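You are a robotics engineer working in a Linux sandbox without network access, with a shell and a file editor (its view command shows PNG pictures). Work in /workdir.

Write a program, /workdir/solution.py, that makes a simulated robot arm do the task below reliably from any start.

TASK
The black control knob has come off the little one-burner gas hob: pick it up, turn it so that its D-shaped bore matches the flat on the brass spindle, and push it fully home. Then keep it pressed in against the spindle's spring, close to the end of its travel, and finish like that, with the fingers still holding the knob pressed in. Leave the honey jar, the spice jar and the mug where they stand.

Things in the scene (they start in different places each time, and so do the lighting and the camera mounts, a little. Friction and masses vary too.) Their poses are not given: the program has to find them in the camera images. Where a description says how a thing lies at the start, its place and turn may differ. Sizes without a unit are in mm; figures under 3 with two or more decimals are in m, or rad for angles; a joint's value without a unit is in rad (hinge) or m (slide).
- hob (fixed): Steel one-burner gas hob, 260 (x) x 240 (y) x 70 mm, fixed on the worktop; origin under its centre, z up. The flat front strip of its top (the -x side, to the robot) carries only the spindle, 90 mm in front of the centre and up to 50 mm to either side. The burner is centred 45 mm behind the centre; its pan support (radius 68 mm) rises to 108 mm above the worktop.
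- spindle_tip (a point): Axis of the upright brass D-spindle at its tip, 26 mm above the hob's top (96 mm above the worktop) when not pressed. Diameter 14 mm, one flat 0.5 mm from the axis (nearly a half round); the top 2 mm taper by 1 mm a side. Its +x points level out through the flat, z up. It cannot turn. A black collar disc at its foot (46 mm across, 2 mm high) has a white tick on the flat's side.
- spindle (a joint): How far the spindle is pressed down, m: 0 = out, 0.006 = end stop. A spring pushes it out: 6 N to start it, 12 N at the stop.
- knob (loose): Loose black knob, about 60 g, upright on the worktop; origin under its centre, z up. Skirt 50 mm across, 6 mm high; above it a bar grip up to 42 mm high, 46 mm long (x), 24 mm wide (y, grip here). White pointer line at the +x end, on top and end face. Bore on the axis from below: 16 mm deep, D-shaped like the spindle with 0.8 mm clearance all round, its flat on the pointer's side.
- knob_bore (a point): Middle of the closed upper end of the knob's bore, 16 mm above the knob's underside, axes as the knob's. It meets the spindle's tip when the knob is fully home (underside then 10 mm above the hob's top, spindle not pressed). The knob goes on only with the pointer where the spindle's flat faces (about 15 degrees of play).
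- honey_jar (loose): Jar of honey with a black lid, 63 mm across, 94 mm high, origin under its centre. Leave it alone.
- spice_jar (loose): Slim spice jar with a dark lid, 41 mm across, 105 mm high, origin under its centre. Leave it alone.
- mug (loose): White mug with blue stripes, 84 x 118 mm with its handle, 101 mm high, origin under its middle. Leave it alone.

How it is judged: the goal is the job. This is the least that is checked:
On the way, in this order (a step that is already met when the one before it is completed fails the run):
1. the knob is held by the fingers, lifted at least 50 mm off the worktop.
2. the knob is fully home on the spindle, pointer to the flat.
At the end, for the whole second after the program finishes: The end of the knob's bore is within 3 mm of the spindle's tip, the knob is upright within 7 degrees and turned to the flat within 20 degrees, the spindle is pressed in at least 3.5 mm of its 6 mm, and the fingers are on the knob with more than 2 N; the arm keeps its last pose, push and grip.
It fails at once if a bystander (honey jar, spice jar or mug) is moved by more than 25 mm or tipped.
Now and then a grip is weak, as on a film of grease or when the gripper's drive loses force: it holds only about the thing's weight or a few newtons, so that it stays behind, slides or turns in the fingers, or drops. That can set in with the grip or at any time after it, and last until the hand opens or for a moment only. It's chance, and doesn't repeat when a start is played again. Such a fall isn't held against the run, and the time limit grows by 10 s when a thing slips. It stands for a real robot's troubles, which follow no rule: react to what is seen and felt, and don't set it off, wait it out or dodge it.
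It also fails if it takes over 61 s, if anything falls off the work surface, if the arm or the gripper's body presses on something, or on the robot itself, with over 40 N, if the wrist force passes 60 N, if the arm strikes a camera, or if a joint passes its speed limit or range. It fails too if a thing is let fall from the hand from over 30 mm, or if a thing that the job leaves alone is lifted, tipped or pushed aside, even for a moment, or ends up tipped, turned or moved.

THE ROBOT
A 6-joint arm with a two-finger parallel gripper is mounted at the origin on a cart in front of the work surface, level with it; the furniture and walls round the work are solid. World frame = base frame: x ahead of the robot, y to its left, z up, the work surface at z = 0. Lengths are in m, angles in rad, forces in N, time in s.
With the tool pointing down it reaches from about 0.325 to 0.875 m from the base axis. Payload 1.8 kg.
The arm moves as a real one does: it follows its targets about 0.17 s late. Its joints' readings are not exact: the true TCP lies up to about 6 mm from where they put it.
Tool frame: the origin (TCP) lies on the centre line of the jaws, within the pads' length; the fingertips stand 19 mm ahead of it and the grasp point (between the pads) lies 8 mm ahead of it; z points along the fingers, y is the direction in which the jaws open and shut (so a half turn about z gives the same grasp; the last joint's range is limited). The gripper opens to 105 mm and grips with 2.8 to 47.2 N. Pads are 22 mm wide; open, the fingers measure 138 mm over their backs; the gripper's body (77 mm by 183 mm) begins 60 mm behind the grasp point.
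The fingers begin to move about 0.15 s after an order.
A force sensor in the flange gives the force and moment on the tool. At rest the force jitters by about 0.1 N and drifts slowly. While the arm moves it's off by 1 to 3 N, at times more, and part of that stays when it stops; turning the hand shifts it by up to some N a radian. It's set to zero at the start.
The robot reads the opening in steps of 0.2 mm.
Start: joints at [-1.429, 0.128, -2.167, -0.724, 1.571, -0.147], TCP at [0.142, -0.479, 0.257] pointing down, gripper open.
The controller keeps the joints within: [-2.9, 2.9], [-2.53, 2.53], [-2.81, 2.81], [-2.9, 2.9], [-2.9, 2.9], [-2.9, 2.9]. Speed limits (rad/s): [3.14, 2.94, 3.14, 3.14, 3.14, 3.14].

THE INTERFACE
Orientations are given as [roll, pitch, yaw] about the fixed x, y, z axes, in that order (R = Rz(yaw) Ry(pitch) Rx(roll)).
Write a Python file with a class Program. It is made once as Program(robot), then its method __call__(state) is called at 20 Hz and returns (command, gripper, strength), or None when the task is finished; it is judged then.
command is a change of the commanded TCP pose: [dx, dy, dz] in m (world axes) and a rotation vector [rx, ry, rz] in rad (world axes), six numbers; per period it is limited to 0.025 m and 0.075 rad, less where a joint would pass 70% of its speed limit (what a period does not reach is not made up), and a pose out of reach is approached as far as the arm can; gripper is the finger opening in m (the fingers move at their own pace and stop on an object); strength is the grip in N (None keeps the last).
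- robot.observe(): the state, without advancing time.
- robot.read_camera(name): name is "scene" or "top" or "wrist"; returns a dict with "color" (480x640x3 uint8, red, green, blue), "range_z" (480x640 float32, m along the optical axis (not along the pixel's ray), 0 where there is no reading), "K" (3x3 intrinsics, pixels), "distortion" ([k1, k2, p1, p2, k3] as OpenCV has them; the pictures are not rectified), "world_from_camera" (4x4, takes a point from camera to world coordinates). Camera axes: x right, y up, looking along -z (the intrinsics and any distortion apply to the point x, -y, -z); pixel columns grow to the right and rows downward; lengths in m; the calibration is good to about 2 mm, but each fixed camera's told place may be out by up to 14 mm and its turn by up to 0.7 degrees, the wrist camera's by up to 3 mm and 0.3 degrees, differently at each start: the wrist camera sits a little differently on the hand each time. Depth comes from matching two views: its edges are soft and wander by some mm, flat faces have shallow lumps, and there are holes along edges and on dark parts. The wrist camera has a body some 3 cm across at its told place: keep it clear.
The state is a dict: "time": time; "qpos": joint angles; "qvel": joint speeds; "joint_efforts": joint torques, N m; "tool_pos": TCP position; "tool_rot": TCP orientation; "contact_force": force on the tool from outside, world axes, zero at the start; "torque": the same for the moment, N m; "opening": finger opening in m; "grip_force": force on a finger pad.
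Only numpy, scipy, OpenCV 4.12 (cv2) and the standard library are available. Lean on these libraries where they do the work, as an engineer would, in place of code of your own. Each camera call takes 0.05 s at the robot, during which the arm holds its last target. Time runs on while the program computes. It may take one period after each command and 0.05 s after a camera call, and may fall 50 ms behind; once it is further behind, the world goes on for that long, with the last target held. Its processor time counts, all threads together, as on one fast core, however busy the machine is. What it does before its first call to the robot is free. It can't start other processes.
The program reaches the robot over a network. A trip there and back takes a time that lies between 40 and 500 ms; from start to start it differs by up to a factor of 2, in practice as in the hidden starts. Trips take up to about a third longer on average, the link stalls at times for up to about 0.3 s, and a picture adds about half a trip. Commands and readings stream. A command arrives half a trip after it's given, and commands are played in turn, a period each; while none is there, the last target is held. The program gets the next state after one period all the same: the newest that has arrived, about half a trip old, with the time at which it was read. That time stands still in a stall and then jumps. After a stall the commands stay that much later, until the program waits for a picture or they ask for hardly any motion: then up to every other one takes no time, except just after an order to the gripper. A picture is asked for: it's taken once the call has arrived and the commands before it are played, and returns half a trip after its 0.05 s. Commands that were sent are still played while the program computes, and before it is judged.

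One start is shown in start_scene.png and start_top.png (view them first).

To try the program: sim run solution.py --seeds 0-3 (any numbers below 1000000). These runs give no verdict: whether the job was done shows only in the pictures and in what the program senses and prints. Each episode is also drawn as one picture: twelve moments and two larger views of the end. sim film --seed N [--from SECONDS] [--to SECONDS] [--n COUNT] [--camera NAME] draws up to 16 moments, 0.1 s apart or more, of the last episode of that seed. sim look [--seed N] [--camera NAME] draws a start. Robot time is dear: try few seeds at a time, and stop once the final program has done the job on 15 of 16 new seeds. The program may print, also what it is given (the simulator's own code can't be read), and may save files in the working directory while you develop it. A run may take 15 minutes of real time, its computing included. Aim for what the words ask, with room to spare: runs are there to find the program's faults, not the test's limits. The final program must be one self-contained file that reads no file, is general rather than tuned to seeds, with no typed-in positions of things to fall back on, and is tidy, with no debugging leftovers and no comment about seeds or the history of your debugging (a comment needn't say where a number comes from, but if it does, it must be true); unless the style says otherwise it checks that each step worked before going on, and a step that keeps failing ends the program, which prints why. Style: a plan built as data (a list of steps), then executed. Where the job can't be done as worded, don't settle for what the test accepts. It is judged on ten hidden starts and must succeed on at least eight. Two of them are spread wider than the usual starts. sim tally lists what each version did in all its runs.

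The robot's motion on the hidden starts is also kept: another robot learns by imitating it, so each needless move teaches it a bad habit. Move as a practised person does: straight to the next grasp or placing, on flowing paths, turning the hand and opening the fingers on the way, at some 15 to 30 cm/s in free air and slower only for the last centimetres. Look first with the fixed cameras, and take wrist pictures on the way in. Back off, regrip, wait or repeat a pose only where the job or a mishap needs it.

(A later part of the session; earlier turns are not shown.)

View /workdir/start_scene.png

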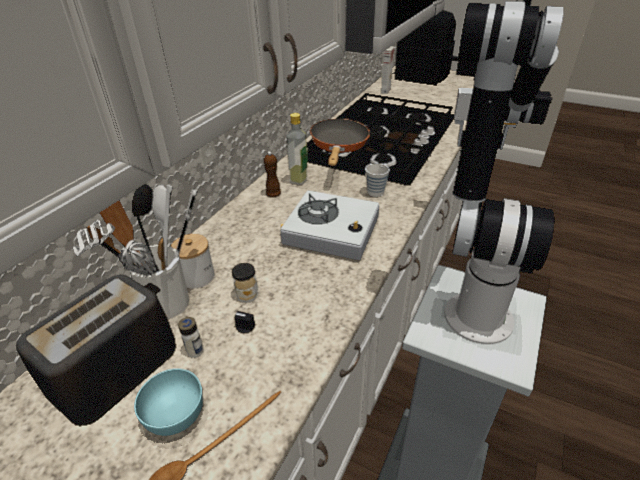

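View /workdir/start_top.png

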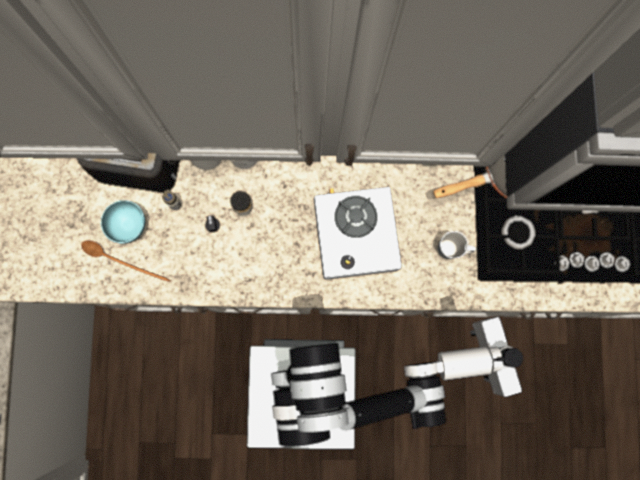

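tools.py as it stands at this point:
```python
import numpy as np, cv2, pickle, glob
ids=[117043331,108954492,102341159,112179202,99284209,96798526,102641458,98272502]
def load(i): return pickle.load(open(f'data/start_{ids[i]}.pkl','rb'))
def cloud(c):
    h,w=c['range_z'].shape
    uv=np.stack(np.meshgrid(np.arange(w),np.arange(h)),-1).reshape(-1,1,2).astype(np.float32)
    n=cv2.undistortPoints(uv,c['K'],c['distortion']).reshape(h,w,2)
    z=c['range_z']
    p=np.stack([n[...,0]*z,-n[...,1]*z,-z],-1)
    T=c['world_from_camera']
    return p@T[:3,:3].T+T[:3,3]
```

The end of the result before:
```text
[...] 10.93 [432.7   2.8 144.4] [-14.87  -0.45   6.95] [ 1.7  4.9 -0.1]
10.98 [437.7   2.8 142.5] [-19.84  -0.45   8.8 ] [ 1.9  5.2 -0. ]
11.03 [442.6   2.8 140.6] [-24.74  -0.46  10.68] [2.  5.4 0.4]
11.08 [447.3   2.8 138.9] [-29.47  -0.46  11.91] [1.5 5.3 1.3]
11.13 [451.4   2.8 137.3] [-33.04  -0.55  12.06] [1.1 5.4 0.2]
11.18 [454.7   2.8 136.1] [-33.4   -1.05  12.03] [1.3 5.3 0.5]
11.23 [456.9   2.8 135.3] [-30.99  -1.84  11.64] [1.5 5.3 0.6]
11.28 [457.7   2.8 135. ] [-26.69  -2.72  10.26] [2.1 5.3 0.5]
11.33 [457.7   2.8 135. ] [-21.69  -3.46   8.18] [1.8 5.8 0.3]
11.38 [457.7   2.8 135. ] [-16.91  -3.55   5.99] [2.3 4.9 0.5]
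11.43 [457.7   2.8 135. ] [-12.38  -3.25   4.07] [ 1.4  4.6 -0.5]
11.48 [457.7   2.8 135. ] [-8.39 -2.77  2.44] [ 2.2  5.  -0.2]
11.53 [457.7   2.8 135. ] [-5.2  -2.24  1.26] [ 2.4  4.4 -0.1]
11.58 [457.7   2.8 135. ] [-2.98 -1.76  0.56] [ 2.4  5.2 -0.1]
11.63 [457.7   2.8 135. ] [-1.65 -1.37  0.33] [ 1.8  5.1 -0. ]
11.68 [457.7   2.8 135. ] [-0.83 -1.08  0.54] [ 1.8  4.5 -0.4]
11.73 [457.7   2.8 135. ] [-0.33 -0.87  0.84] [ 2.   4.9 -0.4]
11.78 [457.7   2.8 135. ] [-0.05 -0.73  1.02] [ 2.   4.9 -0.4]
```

```bash
cd /workdir; cat > solution.py <<'E'
"""Put the hob's knob back on its D-spindle and hold it pressed in.

The top camera gives the rough places of the knob and the spindle. The wrist camera
measures the knob before the grasp, and then the held knob and the spindle's collar in
one picture, so that the errors of the arm and of the camera's mount cancel. The push
home and the press go by the wrist force. PLAN and REMEDIES, near the end, say what is
done in which order.

Poses are 4x4 matrices in the world frame as the robot's readings give it; units are SI.
"""
from collections import Counter, deque, namedtuple

import cv2
import numpy as np
from scipy import interpolate, ndimage, optimize
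from scipy.spatial.transform import Rotation

PERIOD = 0.05
UP = np.array([0.0, 0.0, 1.0])

# Knob, in its own frame.
SKIRT_RADIUS, SKIRT_HEIGHT = 0.025, 0.006
BAR_LENGTH, BAR_WIDTH, KNOB_HEIGHT = 0.046, 0.024, 0.042
BORE_DEPTH = 0.016
POINTER = (-0.0050, 0.0196, 0.0022)      # line on top: from x, to x, half width

# Hob and spindle; the spindle's frame is the middle of the collar's top, x to the flat.
HOB_HEIGHT = 0.070
COLLAR_RADIUS, COLLAR_HEIGHT = 0.023, 0.002
TICK = (0.0095, 0.0210, 0.0017)          # from x, to x, half width
TIP_HEIGHT = 0.024
SPRING_START, SPRING_RATE, TRAVEL = 6.0, 1000.0, 0.006

# Hand, in the tool frame.
GRASP_POINT, FINGERTIP, PAD_HALF_WIDTH = 0.008, 0.019, 0.011
PAD_BACK_EDGE, PAD_THICKNESS = -0.0272, 0.0088
BODY_HALF_SIZE, BODY_FRONT = np.array([0.0385, 0.0915]), -0.052
WRIST_RANGE = 2.8

# Choices.
OPEN, GRIP = 0.048, 35.0
SKIRT_GAP = 0.0015                       # fingertips above the skirt in the grasp
BODY_CLEARANCE = 0.010
LOOK_HEIGHT = 0.115                      # TCP above the knob's underside for its picture
CARRY_GAP, HOVER_GAP = 0.020, 0.005      # knob's underside above the spindle's tip
PRESS_DEPTH = 0.0053
SPEED, ACCELERATION, TURN_RATE = 0.28, 0.7, 1.1
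MIN_REACH = 0.39


class Setback(Exception):
    """A step did not work; `kind` selects the remedy."""

    def __init__(self, kind, reason):
        super().__init__(reason)
        self.kind = kind


# ---------------------------------------------------------------- poses

def pose(position=(0.0, 0.0, 0.0), yaw=0.0, pitch=0.0, roll=0.0):
    matrix = np.eye(4)
    matrix[:3, :3] = Rotation.from_euler("xyz", [roll, pitch, yaw]).as_matrix()
    matrix[:3, 3] = position
    return matrix


def shifted(frame, offset):
    return pose(offset) @ frame


def place(frame, points):
    return points @ frame[:3, :3].T + frame[:3, 3]


def local(frame, points):
    return (points - frame[:3, 3]) @ frame[:3, :3]


def yaw_of(frame):
    return np.arctan2(frame[1, 0], frame[0, 0])


def tilt_of(frame):
    return np.arccos(np.clip(frame[2, 2], -1, 1))


def wrap(angle):
    return (angle + np.pi) % (2 * np.pi) - np.pi


def turn_between(start, end):
    return Rotation.from_matrix(end[:3, :3] @ start[:3, :3].T).as_rotvec()


def unit(vectors):
    return vectors / (np.linalg.norm(vectors, axis=-1, keepdims=True) + 1e-12)


def tool_pose(state):
    roll, pitch, yaw = state["tool_rot"]
    return pose(state["tool_pos"], yaw, pitch, roll)


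# ---------------------------------------------------------------- seeing

class View:
    """One picture with its geometry; `shift` corrects the camera's told place."""

    def __init__(self, shot, shift=0.0):
        self.color = shot["color"].astype(np.float32)
        self.gray = cv2.cvtColor(self.color, cv2.COLOR_RGB2GRAY)
        self.depth = shot["range_z"]
        self.K = np.asarray(shot["K"], float)
        self.distortion = np.asarray(shot["distortion"], float)
        told = np.asarray(shot["world_from_camera"], float)
        self.axes = told[:3, :3] * [1, -1, -1]
        self.eye = told[:3, 3] + shift
        v, u = np.nonzero(self.depth[::2, ::2] > 0)
        self.pixels = 2 * np.c_[u, v]
        self.cloud = self.eye + self.rays(self.pixels) * self.depth[2 * v, 2 * u][:, None]

    def rays(self, pixels):
        pixels = np.asarray(pixels, float).reshape(-1, 1, 2)
        flat = cv2.undistortPoints(pixels, self.K, self.distortion)[:, 0]
        return np.c_[flat, np.ones(len(flat))] @ self.axes.T

    def on_level(self, pixel, z):
        ray = self.rays(pixel)[0]
        return self.eye + ray * (z - self.eye[2]) / ray[2]

    def project(self, points):
        seen = ((points - self.eye) @ self.axes).reshape(-1, 3)
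        pixels, _ = cv2.projectPoints(seen, np.zeros(3), np.zeros(3), self.K, self.distortion)
        return pixels.reshape(points.shape[:-1] + (2,))

    def around(self, centre, inner, outer):
        """Depth points within a ring about the upright line through `centre`."""
        distance = np.hypot(*(self.cloud[:, :2] - centre[:2]).T)
        return self.cloud[(distance >= inner) & (distance < outer)]

    def plan_view(self, image, centre, half_size, cell):
        """`image` as it lies on the level plane through `centre`: columns +x, rows +y."""
        size = 2 * round(half_size / cell) + 1
        span = np.linspace(-1, 1, 17) * cell * (size // 2)
        x, y = np.meshgrid(span, span)
        nodes = self.project(centre + np.dstack([x, y, 0 * x]))
        maps = [ndimage.zoom(nodes[..., k], size / len(span), order=1) for k in range(2)]
        return sample(image, np.dstack(maps))


def sample(image, pixels, mode=cv2.INTER_LINEAR):
    return cv2.remap(image, pixels.astype(np.float32), None, mode, borderMode=cv2.BORDER_REPLICATE)


def fit_level(points, height, tolerances):
    """Coefficients of the plane z = a x + b y + c that most points near `height` lie on."""
    points = points[np.abs(points[:, 2] - height) < tolerances[0]]
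    if len(points) < 100:
        return None
    terms = np.c_[points[:, :2], np.ones(len(points))]
    plane = np.array([0.0, 0.0, np.median(points[:, 2])])
    for tolerance in tolerances[1:]:
        near = np.abs(terms @ plane - points[:, 2]) < tolerance
        plane = np.linalg.lstsq(terms[near], points[near, 2], rcond=None)[0]
    return plane


def level_at(plane, points):
    return points[..., :2] @ plane[:2] + plane[2]


def on_stripe(x, y, stripe):
    return (x > stripe[0]) & (x < stripe[1]) & (np.abs(y) < stripe[2])


def match_pointer(view, top, reach, blur=0.0006, cell=0.001):
    """Best (score, upright pose) for the knob's top face, within `reach` of point `top`."""
    x, y = np.meshgrid(*(np.arange(-n, n + 1) * cell for n in (round(0.021 / cell), round(0.009 / cell))))
    template = cv2.GaussianBlur(on_stripe(x, y, POINTER).astype(np.float32), None, blur / cell)
    patch = view.plan_view(np.log(view.gray + 10), top, reach + 0.023, cell)
    middle = len(patch) // 2
    best = (-1.0, None)
    for degrees in range(-180, 180, 6):
        turn = cv2.getRotationMatrix2D((middle, middle), degrees, 1.0)
        turned = cv2.warpAffine(patch, turn, patch.shape, borderMode=cv2.BORDER_REPLICATE)
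        _, score, _, corner = cv2.minMaxLoc(cv2.matchTemplate(turned, template, cv2.TM_CCOEFF_NORMED))
        if score > best[0]:
            offset = (np.add(corner, np.array(template.shape[::-1]) // 2) - middle) * cell
            best = (score, pose(top, np.radians(degrees)) @ pose([*offset, -KNOB_HEIGHT]))
    return best


def match_collar(view, guess, reach, cell=0.001):
    """Pose of the black disc with a white tick that lies within `reach` of point `guess`."""
    span = np.arange(-28, 29) * cell
    template = (np.hypot(*np.meshgrid(span, span)) > COLLAR_RADIUS).astype(np.float32)
    patch = view.plan_view(np.log(view.color[..., 2] + 10), guess, reach + span[-1], cell)
    scores = cv2.matchTemplate(patch, template, cv2.TM_CCOEFF_NORMED)
    centre = guess + np.r_[np.subtract(cv2.minMaxLoc(scores)[3], len(scores) // 2) * cell, 0]

    angles = np.radians(np.arange(0, 360, 2))
    spokes = np.c_[np.cos(angles), np.sin(angles), 0 * angles][:, None] * np.linspace(0.012, 0.018, 7)[:, None]
    white = 1.5 * view.color[..., 2] - 0.5 * view.color[..., 0]      # brass stays dark
    profile = sample(white, view.project(centre + spokes)).mean(axis=1)
    ridge = profile - np.maximum(np.roll(profile, 12), np.roll(profile, -12))
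    return pose(centre, wrap(angles[np.argmax(ndimage.gaussian_filter1d(ridge, 2, mode="wrap"))]))


def dark_spots(view, plane):
    """Knob-sized dark spots as (contrast, pixel, own height, height of the ground round it)."""
    scale = view.K[0, 0] / view.eye[2]
    span = np.arange(-round(0.042 * scale), round(0.042 * scale) + 1)
    radius = np.hypot(*np.meshgrid(span, span)) / scale
    core, ring = radius < 0.021, (radius > 0.032) & (radius < 0.042)
    inner, outer = (cv2.filter2D(view.gray, -1, (m / m.sum()).astype(np.float32)) for m in (core, ring))
    darkness = (outer - inner) / (outer + 20)
    heights = np.full(view.gray.shape, np.nan)
    heights[view.pixels[:, 1], view.pixels[:, 0]] = view.cloud[:, 2] - level_at(plane, view.cloud)
    margin = span[-1]
    peaks = (darkness == cv2.dilate(darkness, np.ones((15, 15)))) & (darkness > 0.2)
    for row, column in np.argwhere(peaks[margin:-margin, margin:-margin]):
        window = np.s_[row:row + len(span), column:column + len(span)]
        gray, height = view.gray[window], heights[window]
        known = np.isfinite(height)
        if (known & core).sum() >= 3 and (known & ring).sum() >= 10:
            contrast = (np.percentile(gray[ring], 15) - np.median(gray[core])) / (np.median(gray[ring]) + 60)
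            yield (contrast, (column + margin, row + margin),
                   np.percentile(height[known & core], 80), np.median(height[known & ring]))


def survey_worktop(view):
    """Rough poses of the knob and the spindle (None if unseen), and what stands tall."""
    cloud = view.cloud
    within_reach = cloud[(cloud[:, 0] > 0.3) & (np.hypot(cloud[:, 0], cloud[:, 1]) < 0.85)]
    plane = fit_level(within_reach[::4], 0.0, (0.04, 0.015, 0.01, 0.008))
    if plane is None:
        return None, None, None
    knobs, collars = [], []
    for contrast, pixel, height, ground in dark_spots(view, plane):
        support = HOB_HEIGHT if ground > HOB_HEIGHT / 2 else 0.0
        spot = view.on_level(pixel, plane[2] + support)
        if contrast < 0.08 or abs(ground - support) > 0.014 or spot[0] < 0.25 or np.hypot(*spot[:2]) > 0.85:
            continue
        bias = level_at(plane, spot)
        if 0.016 < height - ground < 0.06:
            top = view.on_level(pixel, bias + support + 0.02) + (KNOB_HEIGHT - 0.02) * UP
            score, knob = match_pointer(view, top, 0.012, blur=0.002)
            knobs.append((contrast * score, shifted(knob, -bias * UP)))
        if support and height - ground < 0.025:
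            collar = match_collar(view, view.on_level(pixel, bias + support + COLLAR_HEIGHT), 0.005)
            collars.append((contrast, shifted(collar, -bias * UP)))
    levelled = within_reach - level_at(plane, within_reach)[:, None] * UP
    tall = levelled[(levelled[:, 2] > 0.06) & (levelled[:, 2] < 0.25)]
    knob, spindle = (max(found, key=lambda f: f[0], default=(0, None))[1] for found in (knobs, collars))
    return knob, spindle, tall


def line_edge(start, end, bright, count):
    """Edge samples: rows of (point, direction along the edge, direction to its bright side)."""
    along = unit(np.subtract(end, start))
    return np.array([(point, along, bright) for point in np.linspace(start, end, count)], float)


def stripe_edges(stripe, z):
    near, far, half = stripe
    edges = [line_edge([near + 0.001, s * half, z], [far - 0.001, s * half, z], [0, -s, 0], 14) for s in (1, -1)]
    edges += [line_edge([x, -half / 2, z], [x, half / 2, z], [s, 0, 0], 6) for x, s in ((near, 1), (far, -1))]
    return np.concatenate(edges)


def rim_edges(radius, bottom, top, eye, degrees):
    """Outline of an upright disc from `eye`: its lower rim on the near side, else its upper."""
    angles = np.radians(degrees)
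    outward = np.c_[np.cos(angles), np.sin(angles), 0 * angles]
    points = outward * radius * 0.988                                # the discs are faceted
    points[:, 2] = np.where(outward @ eye > radius, bottom, top)
    return np.stack([points, np.cross(UP, outward), outward], axis=1)


def knob_edges(eye):
    rim = rim_edges(SKIRT_RADIUS, 0.0, SKIRT_HEIGHT, eye, np.r_[-6:7:3, 34:327:3])
    return np.concatenate([rim, stripe_edges(POINTER, KNOB_HEIGHT + 0.0004)])


def collar_edges(eye):
    rim = rim_edges(COLLAR_RADIUS, -COLLAR_HEIGHT, 0.0, eye, np.arange(0, 360, 3))
    return np.concatenate([rim, stripe_edges(TICK, 0.0003)])


def trace_edges(view, frame, edges, reach):
    """Find the model's edges within `reach` pixels: (model points, found pixels, normals)."""
    points = edges[:, 0]
    pixels = view.project(place(frame, points))
    along, bright = (view.project(place(frame, points + 1e-4 * edges[:, k])) - pixels for k in (1, 2))
    normals = unit(along)[:, ::-1] * [1, -1]
    normals *= np.sign((normals * bright).sum(axis=1))[:, None]

    offsets = np.arange(-reach - 1, reach + 1.1, 0.25)
    probes = pixels[:, None] + offsets[:, None] * normals[:, None]
    profiles = sum(sample(view.gray, probes + k * unit(along)[:, None]) for k in (-1, 0, 1)) / 3
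    slopes = ndimage.gaussian_filter1d(profiles, 2.5, axis=1, order=1, mode="nearest") * 4
    # The first clear rise out of the black is the edge; a later one is a shadow's border.
    peaks = (slopes == ndimage.maximum_filter1d(slopes, 5, axis=1)) & (np.abs(offsets) <= reach)
    peaks &= slopes > np.maximum(3.0, 0.25 * slopes.max(axis=1, keepdims=True))
    found = pixels + offsets[peaks.argmax(axis=1)][:, None] * normals

    beside = sample(view.depth, pixels[:, None] + np.arange(1, 6)[:, None] * normals[:, None], cv2.INTER_NEAREST)
    expected = (place(frame, points) - view.eye) @ view.axes[:, 2]
    hidden = ((beside > 0) & (beside < expected[:, None] - 0.012)).sum(axis=1) > 2
    keep = peaks.any(axis=1) & ~hidden
    return points[keep], found[keep], normals[keep]


def fit_outline(view, start, model, tolerances, top_face=None):
    """Refine pose `start` to the picture's edges; returns it and the number of edges met.

    `tolerances` says how far x, y, z, yaw, pitch and roll are expected to be out.
    `top_face` is (half length, half width, height) of a face to be matched in depth too.
    """
    def frame_at(scaled):
        change = scaled * tolerances
        return start @ pose(change[:3], *change[3:])

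    def edge_errors(frame):
        return ((view.project(place(frame, points)) - found) * normals).sum(axis=1)

    def errors(scaled):
        frame = frame_at(scaled)
        return np.r_[edge_errors(frame) / 0.5, (local(frame, face)[:, 2] - face_height) / 0.001, scaled]

    scaled, face, face_height = np.zeros(6), np.empty((0, 3)), 0.0
    nearby = view.around(start[:3, 3], 0.0, 0.04)
    for reach in (6, 4, 2):
        frame = frame_at(scaled)
        points, found, normals = trace_edges(view, frame, model(local(frame, view.eye)), reach)
        if len(points) < 15:
            return start, 0
        if top_face:
            face_height = top_face[2]
            inside = np.abs(local(frame, nearby) - face_height * UP) < [*top_face[:2], 0.005]
            face = nearby[inside.all(axis=1)]
            face = face[::len(face) // 150 + 1]
        scaled = optimize.least_squares(errors, scaled, loss="cauchy", f_scale=reach / 2, max_nfev=8,
                                        x_scale="jac", ftol=1e-3).x
    frame = frame_at(scaled)
    return frame, int((np.abs(edge_errors(frame)) < 1).sum())


def measure_knob(view, guess, reach):
    """The knob's pose from a wrist picture, within `reach` of point `guess`, or None."""
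    top = guess + KNOB_HEIGHT * UP
    for _ in range(2):
        score, knob = match_pointer(view, top, reach)
        heights = view.around(knob[:3, 3], 0.0, 0.009)[:, 2]
        heights = heights[np.abs(heights - top[2] + 0.008) < 0.028]
        if len(heights) < 5:
            return None
        level = np.percentile(heights, 60)
        settled = abs(level - top[2]) < 0.002
        top = view.on_level(view.project(knob[:3, 3] + KNOB_HEIGHT * UP), level)
        if settled:
            break
        reach = 0.012
    knob[:3, 3] = top - KNOB_HEIGHT * UP
    face = (BAR_LENGTH / 2 - 0.005, BAR_WIDTH / 2 - 0.004, KNOB_HEIGHT)
    knob, met = fit_outline(view, knob, knob_edges, np.array([0.005, 0.005, 0.003, 0.1, 0.03, 0.02]), face)
    return knob if score > 0.5 and met >= 40 else None


def measure_spindle(view, guess, reach):
    """The spindle's frame from a wrist picture, within `reach` of point `guess`, or None."""
    plane = fit_level(view.around(guess, 0.03, 0.07), guess[2] - COLLAR_HEIGHT, (0.015, 0.004, 0.002))
    if plane is None:
        return None
    spindle = match_collar(view, np.r_[guess[:2], level_at(plane, guess) + COLLAR_HEIGHT], reach)
    spindle[2, 3] = level_at(plane, spindle[:3, 3]) + COLLAR_HEIGHT
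    spindle, met = fit_outline(view, spindle, collar_edges, np.array([0.005, 0.005, 1e-5, 0.1, 1e-4, 1e-4]))
    return spindle if met >= 60 else None


def mount_error(view, tool, opening):
    """How far the wrist camera misplaces the open fingers, along the tool's axes."""
    x, y, z = local(tool, view.cloud).T
    behind_pad = np.abs(y) - opening / 2
    flank = (np.abs(x - PAD_HALF_WIDTH) < 0.005) & (np.abs(behind_pad - 0.01) < 0.004) & (np.abs(z + 0.005) < 0.012)
    inside = (np.abs(x) < 0.006) & (np.abs(behind_pad - PAD_THICKNESS) < 0.005) & (np.abs(z + 0.039) < 0.006)
    ledge = (np.abs(x) < 0.006) & (np.abs(behind_pad - 0.004) < 0.002) & (np.abs(z - PAD_BACK_EDGE) < 0.005)
    readings = (x[flank] - PAD_HALF_WIDTH, (np.sign(y) * (behind_pad - PAD_THICKNESS))[inside], z[ledge] - PAD_BACK_EDGE)
    return np.array([np.median(r) if len(r) > 20 else 0.0 for r in readings])


# ---------------------------------------------------------------- planning grasps and paths

def grasp_offset(half_turn, lean):
    """The tool's pose in the knob's frame: pads along the bar, tips just above the skirt."""
    height = SKIRT_HEIGHT + SKIRT_GAP + (FINGERTIP - GRASP_POINT) * np.cos(lean) + PAD_HALF_WIDTH * abs(np.sin(lean))
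    return pose(height * UP, np.pi * half_turn, lean, np.pi) @ pose(-GRASP_POINT * UP)


def wrist_angle(frame, half_turn):
    return wrap(np.arctan2(frame[1, 3], frame[0, 3]) - yaw_of(frame) - np.pi * half_turn)


def choose_half_turn(knob, spindle):
    """Which way round to take the knob so that the last joint turns least from its middle."""
    strain = [max(abs(wrist_angle(frame, k)) for frame in (knob, spindle)) for k in (0, 1)]
    if min(strain) > WRIST_RANGE:
        raise Setback("hopeless", "the wrist cannot turn the knob to the flat in one grasp")
    return int(np.argmin(strain))


def choose_grasp(knob, half_turn, obstacles):
    """The most upright grasp that keeps the gripper's body clear of tall neighbours."""
    obstacles = obstacles[np.hypot(*(obstacles[:, :2] - knob[:2, 3]).T) < 0.16]
    options = []
    for degrees in (0, -5, 5, -10, 10, -15, 15, -20, 20):
        grasp = grasp_offset(half_turn, np.radians(degrees))
        points = local(knob @ grasp, obstacles)
        outside = np.c_[np.abs(points[:, :2]) - BODY_HALF_SIZE, points[:, 2] - BODY_FRONT].clip(min=0)
        distances = np.sort(np.linalg.norm(outside, axis=1))
        clearance = distances[2] if len(distances) > 2 else np.inf
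        if clearance >= BODY_CLEARANCE:
            return grasp
        options.append((clearance, grasp))
    clearance, grasp = max(options, key=lambda option: option[0])
    if clearance < 0.002:
        raise Setback("hopeless", "there is no room for the hand round the knob")
    return grasp


def outside_base(point):
    """`point`, pushed outward if the arm would have to fold too far to reach it."""
    gain = max(1.0, MIN_REACH / np.hypot(*point[:2]))
    return point * [gain, gain, 1.0]


def trajectory(start, via, end, arrival_speed=SPEED, turn_span=(0.0, 1.0)):
    """Poses, one per period, on a smooth curve from `start` past the points `via` to `end`.

    The hand turns during the share `turn_span` of the way and covers the last centimetre
    at no more than `arrival_speed`.
    """
    controls = np.array([start[:3, 3], *via, end[:3, 3]])
    degree = min(2, len(controls) - 1)
    knots = np.r_[np.zeros(degree), np.linspace(0, 1, len(controls) - degree + 1), np.ones(degree)]
    points = interpolate.BSpline(knots, controls, degree)(np.linspace(0, 1, 200))
    steps = np.linalg.norm(np.diff(points, axis=0), axis=1) + 1e-8
    length = np.r_[0, np.cumsum(steps)]
    share = np.clip((length / length[-1] - turn_span[0]) / (turn_span[1] - turn_span[0]), 0, 1)
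    share = share * share * (3 - 2 * share)
    turn = turn_between(start, end)

    bend = np.linalg.norm(np.gradient(unit(np.gradient(points, axis=0)), length, axis=0), axis=1)
    limit = np.min([np.full(len(length), SPEED),
                    np.sqrt(1.5 * ACCELERATION / (bend + 1e-9)),
                    TURN_RATE / (np.linalg.norm(turn) * np.abs(np.gradient(share, length)) + 1e-9),
                    arrival_speed + 6 * (length[-1] - 0.01 - length).clip(min=0)], axis=0)
    limit[[0, -1]] = 0
    speed = np.sqrt((limit ** 2 + 2 * ACCELERATION * np.abs(length[:, None] - length)).min(axis=1))
    times = np.r_[0, np.cumsum(2 * steps / (speed[1:] + speed[:-1]))]

    for time in np.linspace(0, times[-1], int(np.ceil(times[-1] / PERIOD)) + 1)[1:]:
        frame = pose([np.interp(time, times, axis) for axis in points.T])
        frame[:3, :3] = Rotation.from_rotvec(turn * np.interp(time, times, share)).as_matrix() @ start[:3, :3]
        yield frame


#@@PROGRAM
E
cat > t4.py <<'E'
from tools import *
from solution import *
import solution,time
np.set_printoptions(precision=2,suppress=True)
def f(T): return None if T is None else (T[:3,3]*1000, np.degrees(Rotation.from_matrix(T[:3,:3]).as_euler('xyz')))
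ofo=solution.fit_outline
def fo(*a):
    r=ofo(*a);print('   met',r[1],end='');return r
solution.fit_outline=fo
for i in range(8):
    d=load(i);t=time.process_time();k,s,tall=survey_worktop(View(d['top']));print(i,f(k),f(s),round(time.process_time()-t,3),1000*mount_error(View(d['wrist']),tool_pose(d['state']),d['state']['opening']))
for i in range(2):
    k,s,_=survey_worktop(View(load(i)['top']))
    L,S=pickle.load(open(f'data/ex_{ids[i]}.pkl','rb'))
    for j,sh in enumerate(S):
        t=time.process_time();v=View(sh[0]);r=measure_knob(v,k[:3,3],.04) if j<4 else measure_spindle(v,s[:3,3],.04)
        print(' ',j,f(r),round(time.process_time()-t,3))
E
OMP_NUM_THREADS=1 python3 t4.py
```

```text
0 (array([484.53, 371.85,  -0.  ]), array([0., 0., 6.])) (array([449.78, -97.25,  72.  ]), array([  0.,   0., -26.])) 0.08 [-1.16  1.87 -0.88]
1 (array([406.08, 309.2 ,   0.  ]), array([ 0.,  0., 30.])) (array([458.81,   3.82,  72.  ]), array([  0.,   0., -18.])) 0.091 [-1.21 -0.93  0.41]
2 (array([411.23, 365.92,  -0.  ]), array([ 0.,  0., 24.])) (array([ 496.94, -106.98,   72.  ]), array([  0.,   0., -42.])) 0.085 [-1.79  1.35  0.56]
3 (array([498.31, 214.22,   0.  ]), array([ 0.,  0., 12.])) (array([ 451.5 , -124.76,   72.  ]), array([  0.,   0., -32.])) 0.08 [ 0.65  1.17 -0.59]
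4 (array([459.5, 270.1,   0. ]), array([ 0.,  0., 18.])) (array([ 483.29, -112.96,   72.  ]), array([  0.,   0., -40.])) 0.091 [0.78 1.04 2.7 ]
5 (array([440.47, 298.64,   0.  ]), array([0., 0., 6.])) (array([ 459.92, -111.43,   72.  ]), array([  0.,   0., -42.])) 0.075 [2.57 1.8  1.37]
6 (array([461.92, 249.89,  -0.  ]), array([ 0.,  0., 30.])) (array([448.21, -81.96,  72.  ]), array([  0.,   0., -30.])) 0.087 [-0.06  2.17 -1.34]
7 (array([488.24, 291.68,  -0.  ]), array([ 0.,  0., 12.])) (array([435.93, -25.81,  72.  ]), array([  0.,   0., -18.])) 0.099 [0.25 0.07 0.13]
   met 97  0 (array([473.43, 373.07,  -1.71]), array([0.05, 2.1 , 7.11])) 0.051
   met 100  1 (array([473.45, 373.09,  -1.86]), array([0.1 , 1.99, 7.11])) 0.049
   met 105  2 (array([473.52, 373.08,  -1.76]), array([0.03, 2.06, 7.05])) 0.046
   met 82  3 (array([473.35, 372.81,  -1.94]), array([0.07, 2.18, 7.01])) 0.046
   met 158  4 (array([444.02, -96.68,  71.22]), array([  0.  ,  -0.  , -24.66])) 0.034
   met 159  5 (array([444.01, -96.69,  71.22]), array([  0.  ,  -0.  , -24.64])) 0.031
   met 153  6 (array([444.07, -96.92,  71.06]), array([  0.  ,  -0.  , -24.68])) 0.034
   met 115  0 (array([415.28, 291.53,  -3.44]), array([ 0.22,  1.41, 32.37])) 0.055
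   met 117  1 (array([415.36, 291.56,  -3.39]), array([ 0.37,  1.39, 32.62])) 0.055
   met 117  2 (array([415.35, 291.56,  -3.43]), array([ 0.34,  1.37, 32.43])) 0.054
   met 108  3 (array([415.51, 291.55,  -3.27]), array([ 0.35,  1.08, 32.3 ])) 0.056
   met 144  4 (array([469.34, -13.96,  68.97]), array([ -0.  ,   0.  , -17.83])) 0.033
   met 151  5 (array([469.35, -13.95,  68.99]), array([ -0.  ,   0.  , -17.88])) 0.032
   met 155  6 (array([469.19, -14.15,  69.07]), array([  0.  ,   0.  , -17.92])) 0.032
```

```bash
cd /workdir; python3 - <<'E'
s=open('solution.py').read()
s=s.replace("POINTER = (-0.0050, 0.0196, 0.0022)","POINTER = (-0.0041, 0.0204, 0.0022)")
prog='''# ---------------------------------------------------------------- the plan

Step = namedtuple("Step", "action arguments", defaults=[{}])
Remedy = namedtuple("Remedy", "steps resume_at limit")

PLAN = [
    Step("check_wrist_camera"),
    Step("survey"),
    Step("approach_knob"),
    Step("sight_knob", {"reach": 0.045}),
    Step("grasp"),
    Step("carry"),
    Step("sight_spindle"),
    Step("line_up"),
    Step("push_home"),
    Step("press"),
    Step("confirm"),
]

# For each kind of setback: extra steps, where the plan goes on, and how often it may happen.
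REMEDIES = {
    "no overview": Remedy([], "survey", 2),
    "knob unseen": Remedy([Step("stand_clear")], "survey", 2),
    "knob lost": Remedy([Step("look_for_knob")], "grasp", 4),
    "bad grasp": Remedy([Step("let_go")], "approach_knob", 3),
    "spindle unseen": Remedy([Step("look_from_higher")], "sight_spindle", 2),
    "misaligned": Remedy([Step("back_off")], "sight_spindle", 4),
    "loose grip": Remedy([Step("regrip")], "press", 3),
    "not pressed": Remedy([], "press", 2),
    "hopeless": Remedy([], None, 0),
}


class Program:
    """Runs PLAN. Steps that move are generators, which yield one tool pose per period."""

    def __init__(self, robot):
        self.robot = robot
        self.state = self.command = None
        self.opening = None
        self.holding = False
        self.knob = self.spindle = self.tall = self.half_turn = None
        self.top_error = np.zeros(3)          # wrist camera's world less the top camera's
        self.camera_in_tool = self.camera_error = None
        self.in_hand = None                   # the tool's pose in the held knob's frame
        self.free_force = np.zeros(3)
        self.run = self.execute()

    def __call__(self, state):
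        self.state = state
        if self.command is None:
            self.command, self.opening = tool_pose(state), state["opening"]
        target = next(self.run, None)
        if target is None:
            return None
        change = np.r_[target[:3, 3] - self.command[:3, 3], turn_between(self.command, target)]
        self.command = target
        return change, self.opening, GRIP

    def execute(self):
        steps, setbacks = deque(PLAN), Counter()
        while steps:
            step = steps.popleft()
            try:
                for target in getattr(self, step.action)(**step.arguments) or ():
                    yield target
                    self.check_hold()
            except Setback as setback:
                remedy = REMEDIES[setback.kind]
                setbacks[setback.kind] += 1
                if setbacks[setback.kind] > remedy.limit:
                    print(f"Giving up in {step.action}: {setback}.")
                    return
                print(f"{self.state['time']:.1f} s, {step.action}: {setback}; recovering.")
                resume = [s.action for s in PLAN].index(remedy.resume_at)
                steps = deque(remedy.steps + PLAN[resume:])
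        print("Done: the knob is home and held pressed in.")

    # ------------------------------------------------------------ sensing

    def wrist_view(self):
        """A wrist picture and the tool's pose at the moment it was taken."""
        shot = self.robot.read_camera("wrist")
        self.state = self.robot.observe()
        tool = np.asarray(shot["world_from_camera"]) @ np.linalg.inv(self.camera_in_tool)
        return View(shot, -tool[:3, :3] @ self.camera_error), tool

    def check_hold(self):
        if self.holding and self.state["opening"] < BAR_WIDTH / 2:
            self.holding = False
            raise Setback("knob lost", "the knob slipped out of the fingers")

    def push_force(self):
        return self.state["contact_force"][2] - self.free_force[2]

    def knob_in_hand(self, tool):
        return tool @ np.linalg.inv(self.in_hand)

    def seated(self, height=0.0):
        """The tool's pose with the knob on the spindle's axis, `height` above fully home."""
        return self.spindle @ pose((TIP_HEIGHT - BORE_DEPTH + height) * UP) @ self.in_hand

    def height_above_home(self):
        return self.state["tool_pos"][2] - self.seated()[2, 3]

    # ------------------------------------------------------------ moving

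    def move(self, end, via=(), **pace):
        yield from trajectory(self.command, via, end, **pace)

    def wait_until(self, done, timeout):
        for _ in range(round(timeout / PERIOD)):
            if done():
                return True
            yield self.command
        return done()

    def come_to_rest(self):
        def arrived():
            near = np.linalg.norm(self.state["tool_pos"] - self.command[:3, 3]) < 0.003
            return near and np.abs(self.state["qvel"]).max() < 0.012
        yield from self.wait_until(arrived, 1.5)

    def close_fingers(self):
        """Close on the bar; returns whether the grip is of the bar's width and firm."""
        def firm():
            return abs(self.state["opening"] - BAR_WIDTH) < 0.003 and self.state["grip_force"] > GRIP / 2
        self.opening = 0.0
        yield from self.wait_until(lambda: firm() or self.state["opening"] < BAR_WIDTH / 2, 1.6)
        return firm()

    def open_fingers(self, opening=OPEN):
        self.holding, self.opening = False, opening
        yield from self.wait_until(lambda: self.state["opening"] > opening - 0.006, 1.5)

    # ------------------------------------------------------------ steps of the plan

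    def check_wrist_camera(self):
        shot, tool = self.robot.read_camera("wrist"), tool_pose(self.state)
        self.camera_in_tool = np.linalg.inv(tool) @ np.asarray(shot["world_from_camera"])
        self.camera_error = mount_error(View(shot), tool, self.state["opening"])

    def survey(self):
        knob, spindle, tall = survey_worktop(View(self.robot.read_camera("top")))
        if self.spindle is None:
            self.spindle, self.tall = spindle, tall
        if knob is None or self.spindle is None:
            raise Setback("no overview", f"the top camera shows no {'upright knob' if knob is None else 'spindle'}")
        self.knob = shifted(knob, self.top_error)
        self.half_turn = choose_half_turn(self.knob, self.spindle)

    def approach_knob(self):
        look = pose(self.knob[:3, 3] + LOOK_HEIGHT * UP, yaw_of(self.knob) + np.pi * self.half_turn, roll=np.pi)
        start, end = self.command[:3, 3], look[:3, 3]
        via = []
        if np.linalg.norm(end - start) > 0.15:
            via = [outside_base(np.r_[(start + (end - start) * share)[:2], 0.19]) for share in (0.3, 0.75)]
        self.opening = OPEN
        yield from self.move(look, via, turn_span=(0.0, 0.9))

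    def sight_knob(self, reach):
        view, _ = self.wrist_view()
        knob = measure_knob(view, self.knob[:3, 3], reach)
        if knob is None:
            raise Setback("knob unseen", "the wrist camera does not find the knob")
        if self.in_hand is None:
            self.top_error = knob[:3, 3] - self.knob[:3, 3]
            self.spindle, self.tall = shifted(self.spindle, self.top_error), self.tall + self.top_error
        self.plan_grasp(view, knob)

    def plan_grasp(self, view, knob):
        self.knob = knob if tilt_of(knob) > 0.06 else pose(knob[:3, 3], yaw_of(knob))
        self.half_turn = choose_half_turn(self.knob, self.spindle)
        near = view.around(knob[:3, 3], 0.045, 0.16)
        near = near[(near[:, 2] > knob[2, 3] + 0.06) & (near[:, 2] < self.command[2, 3] - FINGERTIP + 0.02)]
        off_hand = np.abs(local(self.command, near)[:, 0]) > 0.025
        self.in_hand = choose_grasp(self.knob, self.half_turn, np.r_[self.tall, near[off_hand]])

    def grasp(self):
        grasp = self.knob @ self.in_hand
        via = [grasp[:3, 3] + height * self.knob[:3, 2] for height in (0.06, 0.03)]
        free = self.state["contact_force"][2]
        for target in self.move(grasp, via, arrival_speed=0.05, turn_span=(0.0, 0.6)):
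            yield target
            if self.state["contact_force"][2] - free > 12:
                raise Setback("bad grasp", "the hand met something on its way down")
        if not (yield from self.close_fingers()):
            raise Setback("bad grasp", f"the fingers closed to {self.state['opening'] * 1000:.0f} mm "
                                       f"with {self.state['grip_force']:.0f} N")
        self.holding = True

    def viewpoint(self):
        """Short of the spindle on the way to it, where the knob does not hide the collar."""
        above = self.seated(BORE_DEPTH + CARRY_GAP)
        ahead, sideways = unit(above[:3, 0] * [1, 1, 0]), above[:3, 1]
        travel = unit((self.spindle[:3, 3] - self.knob[:3, 3]) * [1, 1, 0])
        return shifted(above, -0.047 * unit(ahead + (travel @ sideways) * sideways))

    def carry(self):
        end = self.viewpoint()
        corner = np.r_[self.command[:2, 3], end[2, 3] + 0.005]
        across = end[:3, 3] - corner
        onward = corner + across * min(0.5, 0.12 / np.linalg.norm(across))
        yield from self.move(end, [corner, onward], turn_span=(0.2, 0.95))

    def sight_spindle(self):
        view, tool = self.wrist_view()
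        self.check_hold()
        spindle = measure_spindle(view, self.spindle[:3, 3], 0.03)
        knob = measure_knob(view, self.knob_in_hand(tool)[:3, 3], 0.02)
        if spindle is None or knob is None:
            raise Setback("spindle unseen", f"the wrist camera does not find the {'held knob' if knob is None else 'collar'}")
        self.spindle, self.in_hand = spindle, np.linalg.inv(knob) @ tool

    def line_up(self):
        hover = self.seated(BORE_DEPTH + HOVER_GAP)
        corner = np.r_[hover[:2, 3], max(self.command[2, 3], hover[2, 3] + 0.01)]
        yield from self.move(hover, [corner], arrival_speed=0.05, turn_span=(0.0, 0.7))
        yield from self.come_to_rest()
        self.free_force = self.state["contact_force"].copy()

    def push_home(self):
        """Lower the knob down the spindle until the spring answers."""
        trim = (self.command[:3, 3] - self.state["tool_pos"]).clip(-0.002, 0.002)
        height = BORE_DEPTH + HOVER_GAP
        for _ in range(round(6 / PERIOD)):
            reached = self.height_above_home()
            if self.push_force() > SPRING_START * 0.6:
                break
            # The command leads the readings by no more than the spring can take up.
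            floor = min(reached, BORE_DEPTH) - 0.005 if reached > BORE_DEPTH - 0.003 else min(reached, 0.0) - 0.003
            height = max(height - 0.025 * PERIOD, min(height, floor), -0.008)
            yield shifted(self.seated(height), trim)
        else:
            raise Setback("misaligned", "the knob met no spring")
        if reached > 0.005:
            raise Setback("misaligned", "the knob landed on the spindle's tip")

    def press(self):
        """Press until the spring's force says the spindle is near the end of its travel."""
        wanted = SPRING_START + SPRING_RATE * PRESS_DEPTH
        for _ in range(8):
            yield from self.come_to_rest()
            forces = []
            for _ in range(4):
                yield self.command
                forces.append(self.push_force())
            missing = wanted - np.mean(forces)
            if abs(missing) < 0.4:
                return
            yield from self.move(shifted(self.command, -np.clip(missing / SPRING_RATE, -0.001, 0.004) * UP), arrival_speed=0.015)
            for _ in range(6):
                yield self.command
        raise Setback("not pressed", f"the push stays at {self.push_force():.1f} N")

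    def confirm(self):
        view, tool = self.wrist_view()
        knob = measure_knob(view, self.knob_in_hand(tool)[:3, 3], 0.015)

    # ------------------------------------------------------------ remedies

    def let_go(self):
        yield from self.open_fingers()

    def back_off(self):
        end = self.viewpoint()
        yield from self.move(end, [np.r_[self.command[:2, 3], end[2, 3]]])
'''
s=s.replace("#@@PROGRAM\n",prog)
open('solution.py','w').write(s)
E
cat > dbg_tail.py <<'E'

import pickle as _pk
_Base=Program
class _Rob:
    def __init__(s,r,o): s.r=r;s.o=o
    def observe(s): return s.r.observe()
    def read_camera(s,n):
        c=s.r.read_camera(n);s.o.shots.append((n,s.o.cur,c,s.r.observe()));return c
def _f(T): return None if T is None else ((T[:3,3]*1000).round(2).tolist(), np.degrees(Rotation.from_matrix(T[:3,:3]).as_euler('xyz')).round(1).tolist())
class Program(_Base):
    def __init__(s,r):
        s.log=[];s.shots=[];s.cur=None;s.ev=[]
        super().__init__(_Rob(r,s))
        for n in {x.action for x in PLAN}|{x.action for m in REMEDIES.values() for x in m.steps}:
            if hasattr(s,n): setattr(s,n,s._w(n,getattr(s,n)))
    def _w(s,n,f):
        def g(**k):
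            s.cur=n;s.ev.append((n,s.state['time'],s.knob,s.spindle,s.in_hand,s.free_force));return f(**k)
        return g
    def __call__(s,st):
        try: r=super().__call__(st)
        except Exception:
            import traceback;traceback.print_exc();r=None
        s.log.append((s.cur,st,s.command.copy(),s.opening))
        if r is None:
            key=int(s.shots[1][2]['color'].astype(np.int64).sum())
            print(key,' '.join('%s@%.1f'%(e[0],e[1]) for e in s.ev))
            print('in_hand',_f(np.linalg.inv(s.in_hand)) if s.in_hand is not None else None,'F',round(s.push_force(),1),'h',round(1000*s.height_above_home(),1) if s.in_hand is not None else 0,'grip',round(st['grip_force'],1))
            _pk.dump(dict(log=s.log,shots=s.shots,ev=s.ev,cit=s.camera_in_tool,cerr=s.camera_error),open('/workdir/data/run_%d.pkl'%key,'wb'))
        return r
E
cat solution.py dbg_tail.py > dbg.py; sim run dbg.py --seeds 0-2
```

```text
seed 0: ran (23.44 s, 0.57 s of it while the program computed)
  peaks (forces smoothed over 0.04 s; joint_speed as a share of its limit): {'wrist_N': 7.48, 'joint_speed': 0.44}
  printed:
    10.8 s, push_home: the knob landed on the spindle's tip; recovering.
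    13.5 s, push_home: the knob landed on the spindle's tip; recovering.
    16.4 s, push_home: the knob landed on the spindle's tip; recovering.
    19.2 s, push_home: the knob landed on the spindle's tip; recovering.
    Giving up in push_home: the knob landed on the spindle's tip.
    117046017 check_wrist_camera@0.0 survey@0.0 approach_knob@0.0 sight_knob@4.4 grasp@4.7 carry@6.2 sight_spindle@8.6 line_up@8.9 push_home@10.2 back_off@10.8 sight_spindle@11.3 line_up@11.7 push_home@12.9 back_off@13.5 sight_spindle@14.1 line_up@14.4 push_home@15.8 back_off@16.4 sight_spindle@17.0 line_up@17.3 push_home@18.6 back_off@19.2 sight_spindle@19.8 line_up@20.1 push_home@21.4
    in_hand ([7.04, -0.06, 30.1], [-179.8, 17.8, 0.5]) F 5.4 h 16.0 grip 35.0
seed 1: ran (21.68 s, 0.17 s of it while the program computed)
  peaks (forces smoothed over 0.04 s; joint_speed as a share of its limit): {'wrist_N': 8.02, 'joint_speed': 0.5}
  printed:
    9.6 s, push_home: the knob landed on the spindle's tip; recovering.
    12.3 s, push_home: the knob landed on the spindle's tip; recovering.
    14.9 s, push_home: the knob landed on the spindle's tip; recovering.
    17.5 s, push_home: the knob landed on the spindle's tip; recovering.
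    Giving up in push_home: the knob landed on the spindle's tip.
    108953223 check_wrist_camera@0.0 survey@0.0 approach_knob@0.0 sight_knob@4.0 grasp@4.3 carry@5.8 sight_spindle@7.6 line_up@7.9 push_home@9.1 back_off@9.6 sight_spindle@10.2 line_up@10.5 push_home@11.7 back_off@12.3 sight_spindle@12.9 line_up@13.1 push_home@14.3 back_off@14.9 sight_spindle@15.5 line_up@15.8 push_home@17.0 back_off@17.5 sight_spindle@18.1 line_up@18.4 push_home@19.7
    in_hand ([7.01, 0.04, 29.62], [-179.9, 18.2, 0.3]) F 6.0 h 16.5 grip 35.0
seed 2: ran (23.19 s, 0.47 s of it while the program computed)
  peaks (forces smoothed over 0.04 s; joint_speed as a share of its limit): {'wrist_N': 7.47, 'joint_speed': 0.47}
  printed:
    10.6 s, push_home: the knob landed on the spindle's tip; recovering.
    13.4 s, push_home: the knob landed on the spindle's tip; recovering.
    16.2 s, push_home: the knob landed on the spindle's tip; recovering.
    19.0 s, push_home: the knob landed on the spindle's tip; recovering.
    Giving up in push_home: the knob landed on the spindle's tip.
    102341238 check_wrist_camera@0.0 survey@0.0 approach_knob@0.0 sight_knob@4.2 grasp@4.5 carry@6.1 sight_spindle@8.5 line_up@8.7 push_home@10.0 back_off@10.6 sight_spindle@11.2 line_up@11.5 push_home@12.8 back_off@13.4 sight_spindle@14.0 line_up@14.3 push_home@15.6 back_off@16.2 sight_spindle@16.8 line_up@17.1 push_home@18.4 back_off@19.0 sight_spindle@19.6 line_up@19.9 push_home@21.1
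    in_hand ([6.62, 0.25, 30.02], [179.8, 18.3, 0.5]) F 6.5 h 15.9 grip 35.0
seed 0 drawn, picture: /workdir/pics/film_13_0.png
seed 1 drawn, picture: /workdir/pics/film_13_1.png
seed 2 drawn, picture: /workdir/pics/film_13_2.png
3 run
```

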